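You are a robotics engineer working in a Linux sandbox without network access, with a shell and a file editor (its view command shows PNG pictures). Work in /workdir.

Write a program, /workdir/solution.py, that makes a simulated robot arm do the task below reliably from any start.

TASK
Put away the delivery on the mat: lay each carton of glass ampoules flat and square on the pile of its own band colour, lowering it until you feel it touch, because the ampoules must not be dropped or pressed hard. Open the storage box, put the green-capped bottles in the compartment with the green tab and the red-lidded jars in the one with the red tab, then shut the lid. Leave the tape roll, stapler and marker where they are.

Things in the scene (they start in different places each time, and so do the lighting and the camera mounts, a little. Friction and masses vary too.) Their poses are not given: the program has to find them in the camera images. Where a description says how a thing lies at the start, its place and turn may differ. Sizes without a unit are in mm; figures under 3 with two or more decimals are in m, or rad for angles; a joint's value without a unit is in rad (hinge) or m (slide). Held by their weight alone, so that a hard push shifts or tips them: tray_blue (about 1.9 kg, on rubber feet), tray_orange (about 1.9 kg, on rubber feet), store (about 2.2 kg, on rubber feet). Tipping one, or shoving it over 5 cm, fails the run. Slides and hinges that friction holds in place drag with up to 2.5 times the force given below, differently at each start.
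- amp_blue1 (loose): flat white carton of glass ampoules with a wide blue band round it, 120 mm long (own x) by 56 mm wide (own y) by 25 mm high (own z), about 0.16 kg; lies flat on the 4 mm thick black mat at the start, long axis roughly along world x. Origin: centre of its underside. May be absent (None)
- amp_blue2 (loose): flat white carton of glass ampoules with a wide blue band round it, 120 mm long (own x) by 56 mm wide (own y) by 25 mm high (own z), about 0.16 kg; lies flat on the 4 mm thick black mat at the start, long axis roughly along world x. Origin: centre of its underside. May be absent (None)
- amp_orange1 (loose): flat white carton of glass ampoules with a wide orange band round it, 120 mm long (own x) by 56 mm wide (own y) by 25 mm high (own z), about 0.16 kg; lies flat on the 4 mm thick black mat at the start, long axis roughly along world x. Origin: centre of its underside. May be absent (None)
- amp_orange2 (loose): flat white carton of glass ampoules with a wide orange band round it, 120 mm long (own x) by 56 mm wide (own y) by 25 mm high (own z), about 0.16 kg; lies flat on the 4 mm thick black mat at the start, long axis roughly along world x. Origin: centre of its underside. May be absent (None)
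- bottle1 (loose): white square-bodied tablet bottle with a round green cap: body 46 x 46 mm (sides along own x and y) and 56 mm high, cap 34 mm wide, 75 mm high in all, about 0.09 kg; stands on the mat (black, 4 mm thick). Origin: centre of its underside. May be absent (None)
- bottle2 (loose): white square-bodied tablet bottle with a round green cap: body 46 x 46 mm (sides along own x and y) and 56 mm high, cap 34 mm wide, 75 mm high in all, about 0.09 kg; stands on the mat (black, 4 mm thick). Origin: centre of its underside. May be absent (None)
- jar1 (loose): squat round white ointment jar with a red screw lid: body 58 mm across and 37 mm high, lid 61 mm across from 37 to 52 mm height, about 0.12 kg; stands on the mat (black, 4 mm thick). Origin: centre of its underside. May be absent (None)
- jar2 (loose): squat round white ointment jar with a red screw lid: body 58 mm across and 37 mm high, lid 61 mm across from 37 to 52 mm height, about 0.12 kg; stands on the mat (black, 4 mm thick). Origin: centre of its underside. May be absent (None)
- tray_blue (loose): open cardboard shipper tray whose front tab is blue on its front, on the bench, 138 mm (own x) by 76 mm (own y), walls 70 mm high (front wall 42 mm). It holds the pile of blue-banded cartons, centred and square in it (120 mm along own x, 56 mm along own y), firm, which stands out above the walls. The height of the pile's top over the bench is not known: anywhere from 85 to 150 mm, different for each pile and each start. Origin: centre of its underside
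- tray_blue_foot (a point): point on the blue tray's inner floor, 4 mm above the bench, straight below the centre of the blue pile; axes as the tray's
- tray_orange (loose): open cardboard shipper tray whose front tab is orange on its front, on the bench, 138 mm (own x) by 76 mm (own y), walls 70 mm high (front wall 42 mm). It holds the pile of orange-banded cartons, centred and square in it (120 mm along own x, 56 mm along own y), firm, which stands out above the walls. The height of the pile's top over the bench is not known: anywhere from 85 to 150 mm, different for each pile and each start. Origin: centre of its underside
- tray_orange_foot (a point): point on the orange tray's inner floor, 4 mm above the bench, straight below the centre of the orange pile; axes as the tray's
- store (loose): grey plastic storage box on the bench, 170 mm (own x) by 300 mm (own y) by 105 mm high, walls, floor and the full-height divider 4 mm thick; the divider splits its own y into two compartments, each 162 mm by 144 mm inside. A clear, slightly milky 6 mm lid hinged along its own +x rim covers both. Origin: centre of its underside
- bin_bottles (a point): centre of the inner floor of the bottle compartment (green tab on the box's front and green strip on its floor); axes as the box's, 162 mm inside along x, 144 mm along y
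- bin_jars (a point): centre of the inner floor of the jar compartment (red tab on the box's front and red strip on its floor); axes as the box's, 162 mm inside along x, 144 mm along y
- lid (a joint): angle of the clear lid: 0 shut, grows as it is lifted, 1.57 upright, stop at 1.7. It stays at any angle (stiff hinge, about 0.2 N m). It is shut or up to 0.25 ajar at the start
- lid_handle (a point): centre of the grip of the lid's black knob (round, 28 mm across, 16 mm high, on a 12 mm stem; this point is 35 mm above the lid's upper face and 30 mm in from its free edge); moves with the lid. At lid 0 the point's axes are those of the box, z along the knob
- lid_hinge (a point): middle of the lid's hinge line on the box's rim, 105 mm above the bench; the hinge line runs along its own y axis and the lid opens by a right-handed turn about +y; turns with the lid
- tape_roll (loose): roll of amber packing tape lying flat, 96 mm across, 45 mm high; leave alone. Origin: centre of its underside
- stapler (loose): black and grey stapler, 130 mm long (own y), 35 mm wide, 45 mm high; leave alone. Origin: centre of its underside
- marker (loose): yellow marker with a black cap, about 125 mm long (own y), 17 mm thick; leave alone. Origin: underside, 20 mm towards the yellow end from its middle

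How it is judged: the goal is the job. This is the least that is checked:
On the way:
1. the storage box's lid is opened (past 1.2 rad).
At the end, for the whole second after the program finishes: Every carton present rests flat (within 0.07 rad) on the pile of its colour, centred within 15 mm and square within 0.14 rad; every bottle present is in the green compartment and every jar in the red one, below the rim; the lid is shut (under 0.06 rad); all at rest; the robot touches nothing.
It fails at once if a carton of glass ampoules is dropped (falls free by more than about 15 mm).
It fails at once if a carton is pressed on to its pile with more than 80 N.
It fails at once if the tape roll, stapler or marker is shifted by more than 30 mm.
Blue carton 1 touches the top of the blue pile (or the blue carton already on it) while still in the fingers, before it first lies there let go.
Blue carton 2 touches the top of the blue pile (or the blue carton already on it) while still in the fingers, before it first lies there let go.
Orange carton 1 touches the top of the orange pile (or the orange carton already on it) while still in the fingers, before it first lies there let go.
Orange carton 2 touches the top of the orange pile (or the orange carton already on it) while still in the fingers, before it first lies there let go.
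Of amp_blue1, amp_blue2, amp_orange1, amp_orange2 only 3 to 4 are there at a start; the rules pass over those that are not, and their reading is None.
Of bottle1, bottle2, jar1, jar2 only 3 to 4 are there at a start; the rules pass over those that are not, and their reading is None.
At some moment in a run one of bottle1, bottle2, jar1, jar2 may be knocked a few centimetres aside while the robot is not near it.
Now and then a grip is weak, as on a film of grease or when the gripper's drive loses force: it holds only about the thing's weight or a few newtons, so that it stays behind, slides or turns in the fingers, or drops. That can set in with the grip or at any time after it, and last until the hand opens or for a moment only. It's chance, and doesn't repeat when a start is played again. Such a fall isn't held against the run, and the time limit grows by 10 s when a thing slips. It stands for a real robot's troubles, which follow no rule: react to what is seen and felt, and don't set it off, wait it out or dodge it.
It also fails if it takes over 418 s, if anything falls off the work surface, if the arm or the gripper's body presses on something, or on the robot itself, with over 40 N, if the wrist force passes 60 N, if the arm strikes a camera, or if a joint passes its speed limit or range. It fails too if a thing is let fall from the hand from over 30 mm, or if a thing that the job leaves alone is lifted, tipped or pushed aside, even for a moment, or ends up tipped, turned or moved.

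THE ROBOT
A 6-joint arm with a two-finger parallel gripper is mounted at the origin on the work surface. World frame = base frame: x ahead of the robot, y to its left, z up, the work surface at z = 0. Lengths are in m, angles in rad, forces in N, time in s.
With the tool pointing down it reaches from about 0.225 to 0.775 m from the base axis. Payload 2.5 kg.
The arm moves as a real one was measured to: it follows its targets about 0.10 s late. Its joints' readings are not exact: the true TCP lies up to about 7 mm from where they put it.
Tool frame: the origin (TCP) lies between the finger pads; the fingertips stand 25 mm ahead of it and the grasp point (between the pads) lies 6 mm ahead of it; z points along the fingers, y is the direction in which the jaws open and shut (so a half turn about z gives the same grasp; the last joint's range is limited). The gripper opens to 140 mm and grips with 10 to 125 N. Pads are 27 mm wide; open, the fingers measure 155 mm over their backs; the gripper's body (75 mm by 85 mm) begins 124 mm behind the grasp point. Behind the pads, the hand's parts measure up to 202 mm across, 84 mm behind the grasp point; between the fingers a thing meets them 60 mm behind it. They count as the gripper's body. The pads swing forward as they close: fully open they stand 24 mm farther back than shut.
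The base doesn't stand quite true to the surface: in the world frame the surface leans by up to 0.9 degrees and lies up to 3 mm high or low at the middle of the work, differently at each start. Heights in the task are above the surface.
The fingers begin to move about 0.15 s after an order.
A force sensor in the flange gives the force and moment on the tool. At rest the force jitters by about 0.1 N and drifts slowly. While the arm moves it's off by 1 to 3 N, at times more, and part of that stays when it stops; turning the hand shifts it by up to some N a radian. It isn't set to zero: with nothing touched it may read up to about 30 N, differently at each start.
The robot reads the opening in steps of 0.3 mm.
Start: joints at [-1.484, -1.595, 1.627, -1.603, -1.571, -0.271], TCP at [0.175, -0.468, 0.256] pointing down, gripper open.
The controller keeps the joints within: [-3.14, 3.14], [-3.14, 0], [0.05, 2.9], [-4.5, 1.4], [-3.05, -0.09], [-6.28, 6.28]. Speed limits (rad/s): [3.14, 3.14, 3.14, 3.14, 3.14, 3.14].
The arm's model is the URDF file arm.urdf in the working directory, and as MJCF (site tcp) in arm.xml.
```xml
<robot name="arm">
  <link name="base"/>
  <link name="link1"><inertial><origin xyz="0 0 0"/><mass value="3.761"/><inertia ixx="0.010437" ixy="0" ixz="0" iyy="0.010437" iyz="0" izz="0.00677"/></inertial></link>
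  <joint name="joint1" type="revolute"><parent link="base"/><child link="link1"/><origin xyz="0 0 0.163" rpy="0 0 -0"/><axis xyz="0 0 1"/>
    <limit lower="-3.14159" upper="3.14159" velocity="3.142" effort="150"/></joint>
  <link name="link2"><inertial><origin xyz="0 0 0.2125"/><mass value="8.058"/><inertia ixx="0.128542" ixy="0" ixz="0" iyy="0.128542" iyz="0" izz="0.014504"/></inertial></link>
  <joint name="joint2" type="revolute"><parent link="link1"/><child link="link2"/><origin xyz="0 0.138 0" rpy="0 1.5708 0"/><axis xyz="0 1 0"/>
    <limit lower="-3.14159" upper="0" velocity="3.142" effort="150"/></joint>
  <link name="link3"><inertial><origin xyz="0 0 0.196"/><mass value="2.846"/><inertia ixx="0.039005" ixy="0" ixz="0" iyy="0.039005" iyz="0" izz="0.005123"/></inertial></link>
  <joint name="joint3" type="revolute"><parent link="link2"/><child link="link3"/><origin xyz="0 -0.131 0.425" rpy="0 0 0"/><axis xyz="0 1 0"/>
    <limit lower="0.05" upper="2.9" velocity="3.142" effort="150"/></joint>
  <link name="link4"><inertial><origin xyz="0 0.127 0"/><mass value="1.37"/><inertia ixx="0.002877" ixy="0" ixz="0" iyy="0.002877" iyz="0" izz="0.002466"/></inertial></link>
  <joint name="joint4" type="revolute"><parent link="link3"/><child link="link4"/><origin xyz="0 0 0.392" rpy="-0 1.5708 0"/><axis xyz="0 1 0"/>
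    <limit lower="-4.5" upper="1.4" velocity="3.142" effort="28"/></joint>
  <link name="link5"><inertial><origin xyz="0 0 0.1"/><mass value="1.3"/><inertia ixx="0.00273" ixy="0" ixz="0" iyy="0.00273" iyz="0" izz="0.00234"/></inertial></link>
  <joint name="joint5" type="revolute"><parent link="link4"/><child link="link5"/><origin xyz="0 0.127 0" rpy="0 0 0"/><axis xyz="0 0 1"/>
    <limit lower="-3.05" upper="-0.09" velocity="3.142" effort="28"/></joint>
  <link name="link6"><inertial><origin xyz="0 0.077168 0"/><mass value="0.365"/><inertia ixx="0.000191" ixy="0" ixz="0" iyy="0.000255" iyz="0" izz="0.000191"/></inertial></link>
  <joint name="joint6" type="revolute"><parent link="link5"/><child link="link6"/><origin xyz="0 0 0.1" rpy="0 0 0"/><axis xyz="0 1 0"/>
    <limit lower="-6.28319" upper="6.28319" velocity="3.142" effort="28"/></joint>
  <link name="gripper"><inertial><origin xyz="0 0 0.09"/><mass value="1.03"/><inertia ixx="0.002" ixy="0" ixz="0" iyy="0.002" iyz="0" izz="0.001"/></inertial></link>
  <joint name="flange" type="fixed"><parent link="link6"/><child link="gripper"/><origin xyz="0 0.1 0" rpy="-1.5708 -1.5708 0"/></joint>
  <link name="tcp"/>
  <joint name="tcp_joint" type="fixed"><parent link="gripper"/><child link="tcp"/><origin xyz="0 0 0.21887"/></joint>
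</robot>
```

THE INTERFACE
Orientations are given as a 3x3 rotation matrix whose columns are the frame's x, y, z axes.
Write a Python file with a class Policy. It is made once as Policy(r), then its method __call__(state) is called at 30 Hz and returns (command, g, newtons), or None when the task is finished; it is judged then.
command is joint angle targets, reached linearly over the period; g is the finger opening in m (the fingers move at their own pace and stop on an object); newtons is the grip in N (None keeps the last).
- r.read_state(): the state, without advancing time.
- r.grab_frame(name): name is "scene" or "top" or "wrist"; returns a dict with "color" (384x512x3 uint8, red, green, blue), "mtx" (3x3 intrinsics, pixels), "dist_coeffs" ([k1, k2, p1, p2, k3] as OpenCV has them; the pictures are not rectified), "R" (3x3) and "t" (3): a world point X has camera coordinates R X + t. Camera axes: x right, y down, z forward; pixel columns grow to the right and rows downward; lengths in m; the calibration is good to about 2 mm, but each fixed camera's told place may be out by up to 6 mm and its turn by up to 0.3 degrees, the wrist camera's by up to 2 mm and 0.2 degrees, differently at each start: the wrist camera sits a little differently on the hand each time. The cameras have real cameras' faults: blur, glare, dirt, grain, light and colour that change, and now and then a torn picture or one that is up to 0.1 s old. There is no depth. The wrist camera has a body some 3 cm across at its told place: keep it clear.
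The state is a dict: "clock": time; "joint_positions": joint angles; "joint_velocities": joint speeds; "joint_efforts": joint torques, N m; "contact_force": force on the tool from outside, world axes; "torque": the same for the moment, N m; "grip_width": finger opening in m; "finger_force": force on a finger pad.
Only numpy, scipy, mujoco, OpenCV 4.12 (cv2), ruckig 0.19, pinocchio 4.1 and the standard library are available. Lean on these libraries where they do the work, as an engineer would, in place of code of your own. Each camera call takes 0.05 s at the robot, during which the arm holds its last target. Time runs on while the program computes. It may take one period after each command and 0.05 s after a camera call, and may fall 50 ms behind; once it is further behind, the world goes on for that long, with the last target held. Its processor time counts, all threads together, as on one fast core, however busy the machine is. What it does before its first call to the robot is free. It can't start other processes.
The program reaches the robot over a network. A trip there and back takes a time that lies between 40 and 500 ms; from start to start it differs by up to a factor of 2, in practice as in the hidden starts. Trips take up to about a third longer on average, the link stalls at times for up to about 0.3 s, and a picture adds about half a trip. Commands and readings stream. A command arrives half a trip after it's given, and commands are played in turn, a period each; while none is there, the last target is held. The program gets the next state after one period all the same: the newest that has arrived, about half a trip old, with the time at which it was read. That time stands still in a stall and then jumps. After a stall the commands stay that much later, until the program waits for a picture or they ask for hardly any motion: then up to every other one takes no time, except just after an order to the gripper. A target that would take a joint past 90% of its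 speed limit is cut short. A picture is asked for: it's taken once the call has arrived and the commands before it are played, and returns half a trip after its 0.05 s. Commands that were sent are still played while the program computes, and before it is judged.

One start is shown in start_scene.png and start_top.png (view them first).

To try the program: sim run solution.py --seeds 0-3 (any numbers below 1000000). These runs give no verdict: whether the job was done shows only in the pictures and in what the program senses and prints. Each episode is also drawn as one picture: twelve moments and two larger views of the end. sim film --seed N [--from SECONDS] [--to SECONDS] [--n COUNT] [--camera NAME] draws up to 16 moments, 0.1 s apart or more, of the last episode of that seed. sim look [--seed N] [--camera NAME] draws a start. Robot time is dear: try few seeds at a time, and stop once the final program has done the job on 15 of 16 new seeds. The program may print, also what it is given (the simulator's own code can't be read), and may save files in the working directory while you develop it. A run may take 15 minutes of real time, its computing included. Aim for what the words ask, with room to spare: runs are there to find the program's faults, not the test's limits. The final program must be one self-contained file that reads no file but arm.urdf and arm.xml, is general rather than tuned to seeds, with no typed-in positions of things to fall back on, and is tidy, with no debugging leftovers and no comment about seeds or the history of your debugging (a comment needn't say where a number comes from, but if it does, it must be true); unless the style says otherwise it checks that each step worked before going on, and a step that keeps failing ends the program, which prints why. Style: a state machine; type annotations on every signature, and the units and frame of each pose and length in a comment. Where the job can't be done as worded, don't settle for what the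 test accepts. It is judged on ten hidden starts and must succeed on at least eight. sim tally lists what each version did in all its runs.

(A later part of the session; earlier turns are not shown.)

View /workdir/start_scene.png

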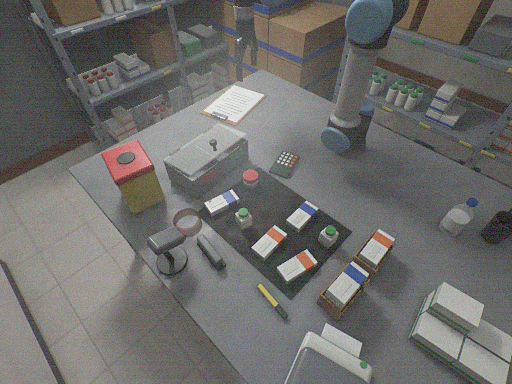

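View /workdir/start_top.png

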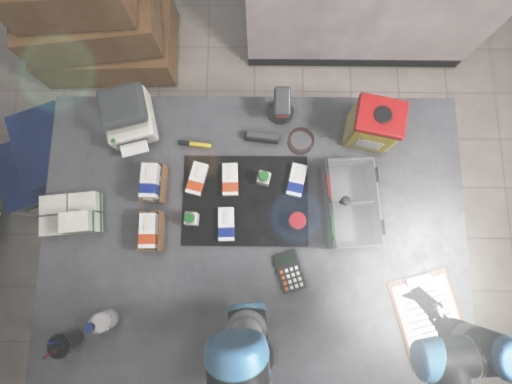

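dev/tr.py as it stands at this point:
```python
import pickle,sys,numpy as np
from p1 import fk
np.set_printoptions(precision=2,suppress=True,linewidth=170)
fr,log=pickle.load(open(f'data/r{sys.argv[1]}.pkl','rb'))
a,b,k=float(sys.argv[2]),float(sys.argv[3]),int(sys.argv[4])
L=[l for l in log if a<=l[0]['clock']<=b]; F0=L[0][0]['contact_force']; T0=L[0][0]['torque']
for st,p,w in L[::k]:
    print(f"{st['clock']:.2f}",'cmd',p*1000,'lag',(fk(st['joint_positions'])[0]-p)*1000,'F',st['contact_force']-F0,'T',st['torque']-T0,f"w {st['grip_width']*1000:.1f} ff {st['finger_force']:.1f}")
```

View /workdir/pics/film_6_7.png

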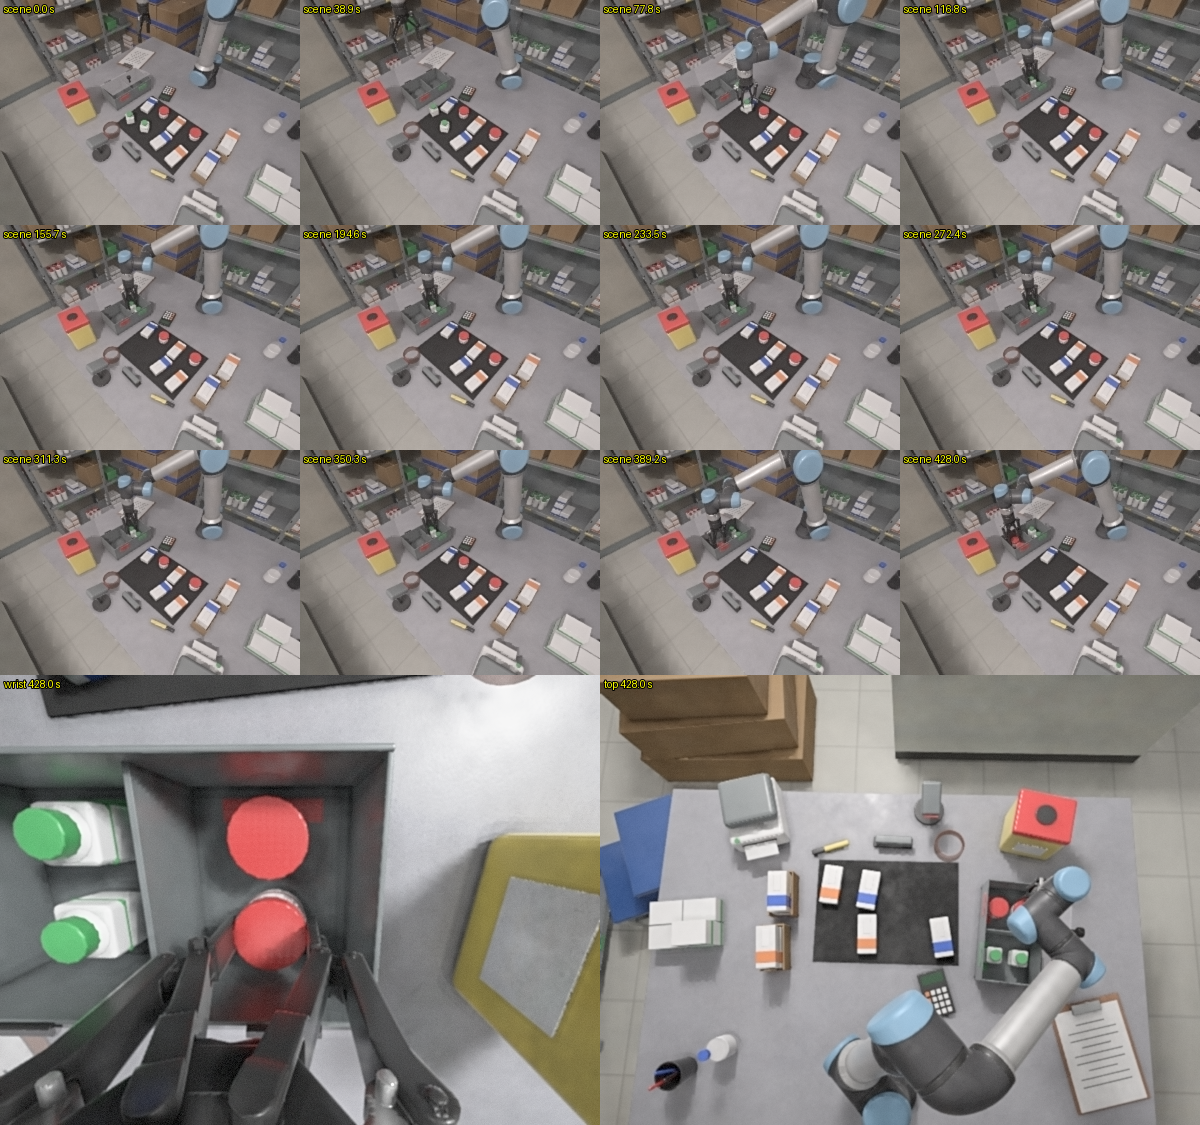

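```bash
cd /workdir; python dev/tr.py 22465298 375 396 12; echo;  python dev/tr.py 22465298 405 418 12; python - <<'E'
import pickle,numpy as np
fr,log=pickle.load(open('data/r22465298.pkl','rb'))
print([(round(l[0]['clock'],1),round(l[0]['finger_force'],1)) for l in log[::10] if l[2]==0 and l[0]['finger_force']<11 and l[0]['grip_width']<.062])
E
```

```text
375.01 cmd [458.78 -26.05  98.26] lag [-0.2   0.07  6.41] F [0. 0. 0.] T [0. 0. 0.] w 84.9 ff 0.0
375.38 cmd [458.78 -26.05  98.24] lag [-0.    0.    0.02] F [ 0.36 -0.13  0.36] T [-0.01 -0.01 -0.  ] w 84.9 ff 0.0
375.81 cmd [458.78 -26.05  82.16] lag [ 0.06 -0.02 15.6 ] F [-0.02  0.55  0.58] T [0.   0.01 0.01] w 84.9 ff 0.0
376.20 cmd [458.78 -26.05  74.42] lag [-0.1   0.03  7.84] F [-0.39  0.62  0.38] T [ 0.01 -0.    0.  ] w 84.9 ff 0.0
376.60 cmd [458.78 -26.05  62.74] lag [ 0.02  0.   11.31] F [0.73 0.42 0.79] T [ 0.01 -0.01 -0.01] w 84.9 ff 0.0
377.01 cmd [458.78 -26.05  61.96] lag [-0.06  0.01  0.9 ] F [-0.09  0.58  0.27] T [0.01 0.   0.  ] w 84.9 ff 0.0
377.38 cmd [458.78 -26.05  61.96] lag [-0.  0. -0.] F [-0.2   0.55  0.25] T [-0.01  0.    0.01] w 84.9 ff 0.0
377.82 cmd [458.78 -26.05  61.96] lag [0.02 0.08 0.14] F [-1.86  1.59  5.01] T [0.4  0.61 0.01] w 59.7 ff 19.6
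378.21 cmd [458.78 -26.05  70.98] lag [ 0.02  0.08 -8.89] F [-1.9   1.57  5.07] T [0.39 0.61 0.  ] w 59.7 ff 19.6
378.60 cmd [458.78 -26.05 114.35] lag [ -0.29   0.09 -41.59] F [ 0.51  1.65 -2.38] T [ 0.01 -0.    0.01] w 59.7 ff 20.3
378.99 cmd [470.4  -43.03 115.08] lag [-11.49  16.95  -1.39] F [ 0.22  1.44 -0.6 ] T [ 0.01 -0.01  0.  ] w 59.7 ff 20.3
379.41 cmd [ 532.84 -134.36  115.08] lag [-60.46  88.59   0.02] F [-2.34  2.01 -0.33] T [0.19 0.13 0.01] w 59.7 ff 20.3
379.78 cmd [ 572.87 -192.89  115.08] lag [-42.01  61.68   0.02] F [ 0.07  0.57 -0.92] T [-0.03 -0.02  0.05] w 59.7 ff 20.3
380.19 cmd [ 573.33 -193.57  133.91] lag [ -1.04   1.25 -19.08] F [ 0.03 -1.62 -1.53] T [-0.15 -0.06  0.09] w 59.7 ff 20.3
380.61 cmd [ 573.33 -193.57  188.51] lag [ -0.17   0.11 -50.27] F [-0.63 -0.21 -1.65] T [-0.04  0.    0.08] w 59.7 ff 20.3
381.00 cmd [ 572.31 -203.54  192.3 ] lag [ 1.15  9.9  -3.26] F [-0.95 -0.39 -0.02] T [-0.04  0.    0.09] w 59.7 ff 20.3
381.40 cmd [ 563.17 -293.27  192.3 ] lag [ 8.88 87.24 -0.09] F [-0.32  0.83 -0.51] T [ 0.19 -0.    0.09] w 59.7 ff 20.3
381.81 cmd [ 560.46 -319.91  192.05] lag [ 2.72 26.42  0.06] F [-1.   -2.28 -2.13] T [-0.22  0.02  0.09] w 59.7 ff 20.3
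382.22 cmd [ 560.46 -319.91  155.21] lag [-0.03 -0.01 35.85] F [-0.31 -0.25 -0.55] T [-0.03  0.02  0.1 ] w 59.7 ff 20.3
382.61 cmd [ 560.46 -319.91  107.48] lag [-0.02  0.01 46.94] F [-0.81 -1.05 -0.16] T [-0.04  0.02  0.1 ] w 59.7 ff 20.3
382.98 cmd [ 560.46 -319.91   86.3 ] lag [-0.16  0.14 24.9 ] F [-0.26 -1.34 -2.56] T [-0.03  0.03  0.1 ] w 59.7 ff 20.3
383.42 cmd [ 560.46 -319.91   86.3 ] lag [-0.12  0.12 -0.18] F [ 0.14 -1.   -0.98] T [-0.05  0.    0.08] w 59.7 ff 19.2
383.80 cmd [ 560.46 -319.91   83.63] lag [-0.08  0.08  2.49] F [-0.   -1.24 -0.86] T [-0.05  0.    0.1 ] w 59.7 ff 21.1
384.18 cmd [ 560.46 -319.91   79.63] lag [-0.08  0.08  3.86] F [-0.91 -1.3  -1.06] T [-0.05  0.02  0.1 ] w 59.7 ff 21.1
384.60 cmd [ 560.46 -319.91   75.63] lag [-0.08  0.08  3.7 ] F [-0.51 -1.33 -1.47] T [-0.05  0.01  0.1 ] w 59.7 ff 21.1
385.00 cmd [ 560.46 -319.91   71.63] lag [-0.09  0.08  3.69] F [ 0.52 -1.32 -0.05] T [-0.04  0.01  0.08] w 59.7 ff 21.1
385.41 cmd [ 560.46 -319.91   67.63] lag [-0.08  0.08  3.7 ] F [-0.55 -1.24 -1.75] T [-0.05  0.01  0.09] w 59.7 ff 21.1
385.81 cmd [ 560.46 -319.91   63.63] lag [-0.09  0.09  3.69] F [-0.69 -0.26 -0.  ] T [-0.02  0.02  0.09] w 59.7 ff 21.1
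386.21 cmd [ 560.46 -319.91   59.99] lag [ 0.1  -0.04  3.74] F [-2.17  1.32  8.66] T [0.47 0.53 0.1 ] w 59.7 ff 21.8
386.57 cmd [ 560.46 -319.91   63.84] lag [ 0.88 -0.83 -0.97] F [-7.14  3.5  30.94] T [1.5  2.11 0.09] w 59.7 ff 23.5
386.99 cmd [ 560.46 -319.91   63.51] lag [ 0.01 -0.    0.3 ] F [-0.32 -0.61  0.72] T [-0.1  -0.07  0.09] w 59.7 ff 21.3
387.41 cmd [ 560.46 -319.91   60.38] lag [ 0.11 -0.09  3.16] F [-2.42  0.57  9.05] T [0.45 0.57 0.11] w 59.7 ff 21.9
387.81 cmd [ 560.46 -319.91   63.73] lag [ 0.81 -0.69 -0.62] F [-3.02  1.52 19.15] T [0.59 0.72 0.1 ] w 59.7 ff 22.6
388.20 cmd [ 560.46 -319.91   63.39] lag [ 0.06 -0.04  0.38] F [-0.43 -1.12  1.02] T [-0.14 -0.13  0.1 ] w 59.7 ff 21.3
388.59 cmd [ 560.46 -319.91   60.27] lag [ 0.12 -0.11  3.26] F [-2.68  0.37  8.44] T [0.43 0.62 0.11] w 59.7 ff 21.9
389.02 cmd [ 560.46 -319.91   63.65] lag [ 0.78 -0.67 -0.38] F [-1.29 -0.55 12.34] T [ 0.01 -0.11  0.1 ] w 59.7 ff 22.1
389.41 cmd [ 560.46 -319.91   62.98] lag [ 0.09 -0.07  0.76] F [-0.36 -0.28  0.55] T [-0.16 -0.18  0.08] w 59.7 ff 21.3
389.80 cmd [ 560.46 -319.91   60.68] lag [ 0.22 -0.22  2.72] F [-3.61  1.89 12.01] T [0.62 0.88 0.1 ] w 59.7 ff 22.2
390.21 cmd [ 560.46 -319.91   63.65] lag [ 0.79 -0.66 -0.29] F [ 1.27 -1.17  7.41] T [-0.39 -0.75  0.07] w 59.7 ff 21.9
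390.61 cmd [ 560.46 -319.91   62.98] lag [ 0.09 -0.07  0.75] F [-0.33 -0.82  0.26] T [-0.17 -0.18  0.08] w 59.7 ff 21.3
391.01 cmd [ 560.46 -319.91   59.34] lag [ 0.12 -0.15  4.16] F [-2.29  1.    9.09] T [0.44 0.63 0.1 ] w 59.7 ff 21.9
391.38 cmd [ 560.46 -319.91   63.61] lag [ 0.92 -0.88 -1.04] F [-9.71  4.97 36.95] T [2.04 2.91 0.08] w 59.7 ff 24.0
391.81 cmd [ 560.46 -319.91   63.61] lag [ 0.02 -0.02 -0.02] F [-0.34 -1.4  -0.55] T [-0.13 -0.1   0.09] w 59.7 ff 21.3
392.21 cmd [ 560.46 -319.91   59.97] lag [ 0.07 -0.06  3.44] F [-1.87  0.32  5.63] T [0.34 0.44 0.1 ] w 59.7 ff 21.8
392.61 cmd [ 560.46 -319.91   63.49] lag [ 0.84 -0.73 -0.69] F [-5.73  3.   26.35] T [1.22 1.64 0.11] w 59.7 ff 23.2
393.01 cmd [ 560.46 -319.91   63.49] lag [ 0.07 -0.05  0.05] F [-0.21 -0.63 -0.25] T [-0.14 -0.15  0.09] w 59.7 ff 21.4
393.41 cmd [ 560.46 -319.91   59.49] lag [ 0.09 -0.08  3.89] F [-2.4   0.68  6.26] T [0.39 0.59 0.1 ] w 59.7 ff 21.8
393.78 cmd [ 560.46 -319.91   63.39] lag [ 0.97 -0.84 -0.78] F [-8.24  4.7  34.82] T [1.87 2.48 0.11] w 59.7 ff 23.8
394.21 cmd [ 560.46 -319.91   63.39] lag [ 0.12 -0.1   0.14] F [ 0.07 -1.14  0.6 ] T [-0.19 -0.21  0.08] w 59.7 ff 21.4
394.60 cmd [ 560.46 -319.91   59.75] lag [ 0.13 -0.14  3.64] F [-2.08  0.05  6.48] T [0.25 0.43 0.1 ] w 59.7 ff 21.8
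394.98 cmd [ 560.46 -319.91   63.46] lag [ 0.92 -0.8  -0.77] F [-7.1   3.93 32.33] T [1.62 2.18 0.11] w 59.7 ff 23.6
395.37 cmd [ 560.46 -319.91   63.46] lag [ 0.09 -0.06  0.08] F [-0.56 -0.78  1.39] T [-0.15 -0.15  0.08] w 59.7 ff 21.4
395.80 cmd [ 560.46 -319.91   63.46] lag [ 0.08 -0.07  0.07] F [-0.27 -0.98  1.52] T [-0.15 -0.15  0.09] w 59.7 ff 21.4

405.00 cmd [457.23 209.61  87.84] lag [ 0.    0.01 13.18] F [0. 0. 0.] T [0. 0. 0.] w 84.9 ff 0.0
405.41 cmd [457.23 209.61  80.14] lag [-0.07 -0.01  7.4 ] F [ 0.91  0.01 -0.02] T [ 0.01 -0.03 -0.02] w 84.9 ff 0.0
405.80 cmd [457.23 209.61  68.31] lag [ 0.02  0.   11.7 ] F [ 0.4  -0.7   0.64] T [ 0.   -0.02 -0.02] w 84.9 ff 0.0
406.20 cmd [457.23 209.61  64.72] lag [-0.    0.    3.44] F [ 0.79 -1.21  0.68] T [-0.02 -0.04 -0.02] w 84.9 ff 0.0
406.61 cmd [457.23 209.61  64.72] lag [-0.01 -0.   -0.  ] F [ 0.19  0.21 -0.37] T [ 0.01 -0.01 -0.01] w 84.9 ff 0.0
407.01 cmd [457.23 209.61  64.72] lag [-0.02  0.14  0.16] F [-2.01  0.39  4.  ] T [ 0.23  0.63 -0.01] w 59.7 ff 19.9
407.37 cmd [457.23 209.61  70.61] lag [-0.01  0.14 -5.73] F [-1.8   0.3   3.62] T [ 0.22  0.62 -0.01] w 59.7 ff 19.9
407.68 cmd [457.23 209.61 116.62] lag [ -0.19  -0.01 -51.12] F [ 0.59 -0.27 -2.85] T [-0.01 -0.03 -0.01] w 59.7 ff 20.3
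408.22 cmd [461.32 195.4  118.37] lag [ -4.4   14.15 -16.9 ] F [ 0.88 -0.37 -2.1 ] T [-0.01 -0.06 -0.03] w 59.7 ff 20.3
408.61 cmd [490.65  93.55 118.37] lag [-32.84 113.77  -0.11] F [ 0.58  0.63 -1.66] T [ 0.15  0.01 -0.02] w 59.7 ff 20.3
408.99 cmd [523.49 -20.48 118.37] lag [-45.31 157.79  -0.1 ] F [ 0.4  -1.18 -0.75] T [ 0.01 -0.01  0.01] w 59.7 ff 20.3
409.41 cmd [ 556.3  -134.41  118.37] lag [-43.93 153.09  -0.1 ] F [ 0.58 -0.83 -2.04] T [-0.02 -0.02  0.03] w 59.7 ff 20.3
409.77 cmd [ 573.26 -193.34  118.37] lag [-31.49 109.9   -0.08] F [ 0.37 -0.67 -2.04] T [-0.03 -0.03  0.05] w 59.7 ff 20.3
410.21 cmd [ 573.33 -193.57  140.82] lag [ -2.28   7.43 -22.71] F [ 0.08 -3.25 -1.93] T [-0.26 -0.07  0.08] w 59.7 ff 20.3
410.61 cmd [ 573.33 -193.57  190.5 ] lag [ -0.27   0.14 -62.83] F [-0.42 -0.79 -2.61] T [-0.06 -0.02  0.08] w 59.7 ff 20.3
411.01 cmd [ 571.82 -208.4   192.3 ] lag [  1.59  14.8  -10.36] F [-0.29 -2.04 -1.08] T [-0.08 -0.02  0.08] w 59.7 ff 20.3
411.41 cmd [ 561.03 -314.27  192.3 ] lag [ 11.57 113.8   -0.08] F [ 0.39 -0.62 -1.47] T [ 0.15 -0.03  0.08] w 59.7 ff 20.3
411.81 cmd [ 552.95 -393.6   192.3 ] lag [ 10.36 100.23  -0.09] F [ 0.8  -1.34 -1.34] T [-0.05 -0.02  0.06] w 59.7 ff 20.3
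412.20 cmd [ 552.75 -395.52  178.99] lag [ 0.73  8.56 12.96] F [-0.2  -3.16 -2.31] T [-0.29  0.01  0.07] w 59.7 ff 20.3
412.61 cmd [ 552.75 -395.52  131.34] lag [ 0.06 -0.09 51.16] F [ 0.71 -1.92 -0.96] T [-0.07 -0.03  0.07] w 59.7 ff 20.3
413.01 cmd [ 552.75 -395.52   88.24] lag [-0.03  0.03 47.33] F [-0.12 -0.57 -1.03] T [-0.05 -0.01  0.07] w 59.7 ff 20.3
413.40 cmd [ 552.75 -395.52   86.3 ] lag [-0.18  0.2   4.93] F [ 0.31 -2.19 -2.61] T [-0.07 -0.01  0.07] w 59.7 ff 20.3
413.81 cmd [ 552.75 -395.52   85.63] lag [-0.08  0.09  0.46] F [-0.15 -1.85 -1.55] T [-0.06 -0.01  0.07] w 59.7 ff 20.3
414.20 cmd [ 552.75 -395.52   81.63] lag [-0.06  0.06  3.85] F [-0.21 -2.01 -1.65] T [-0.06  0.    0.08] w 59.7 ff 20.3
414.62 cmd [ 552.75 -395.52   77.63] lag [-0.07  0.08  3.68] F [ 0.16 -1.35 -0.96] T [-0.05 -0.01  0.07] w 59.7 ff 20.3
414.98 cmd [ 552.75 -395.52   73.63] lag [-0.07  0.09  4.03] F [-0.2  -2.   -1.42] T [-0.06  0.    0.08] w 59.7 ff 20.3
415.40 cmd [ 552.75 -395.52   69.63] lag [-0.08  0.08  3.85] F [ 0.25 -2.77 -0.93] T [-0.07 -0.01  0.08] w 59.7 ff 20.3
415.80 cmd [ 552.75 -395.52   65.63] lag [-0.07  0.09  3.85] F [ 0.32 -2.64 -1.55] T [-0.07 -0.01  0.07] w 59.7 ff 20.3
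416.22 cmd [ 552.75 -395.52   61.63] lag [-0.07  0.09  3.68] F [-0.1  -2.3  -1.87] T [-0.07  0.    0.07] w 59.7 ff 20.3
416.60 cmd [ 552.75 -395.52   57.63] lag [-0.09  0.09  3.84] F [-0.11 -2.04 -1.95] T [-0.05 -0.01  0.07] w 59.7 ff 20.3
417.02 cmd [ 552.75 -395.52   59.68] lag [ 0.56 -0.52 -0.45] F [-4.89  1.95 21.89] T [1.25 1.27 0.1 ] w 59.7 ff 22.0
417.40 cmd [ 552.75 -395.52   59.92] lag [ 0.1  -0.13 -0.07] F [ 0.14 -2.35 -0.75] T [-0.17 -0.06  0.07] w 59.7 ff 20.5
[(27.6, 0.0), (28.0, 0.0), (75.8, 0.5)]
```

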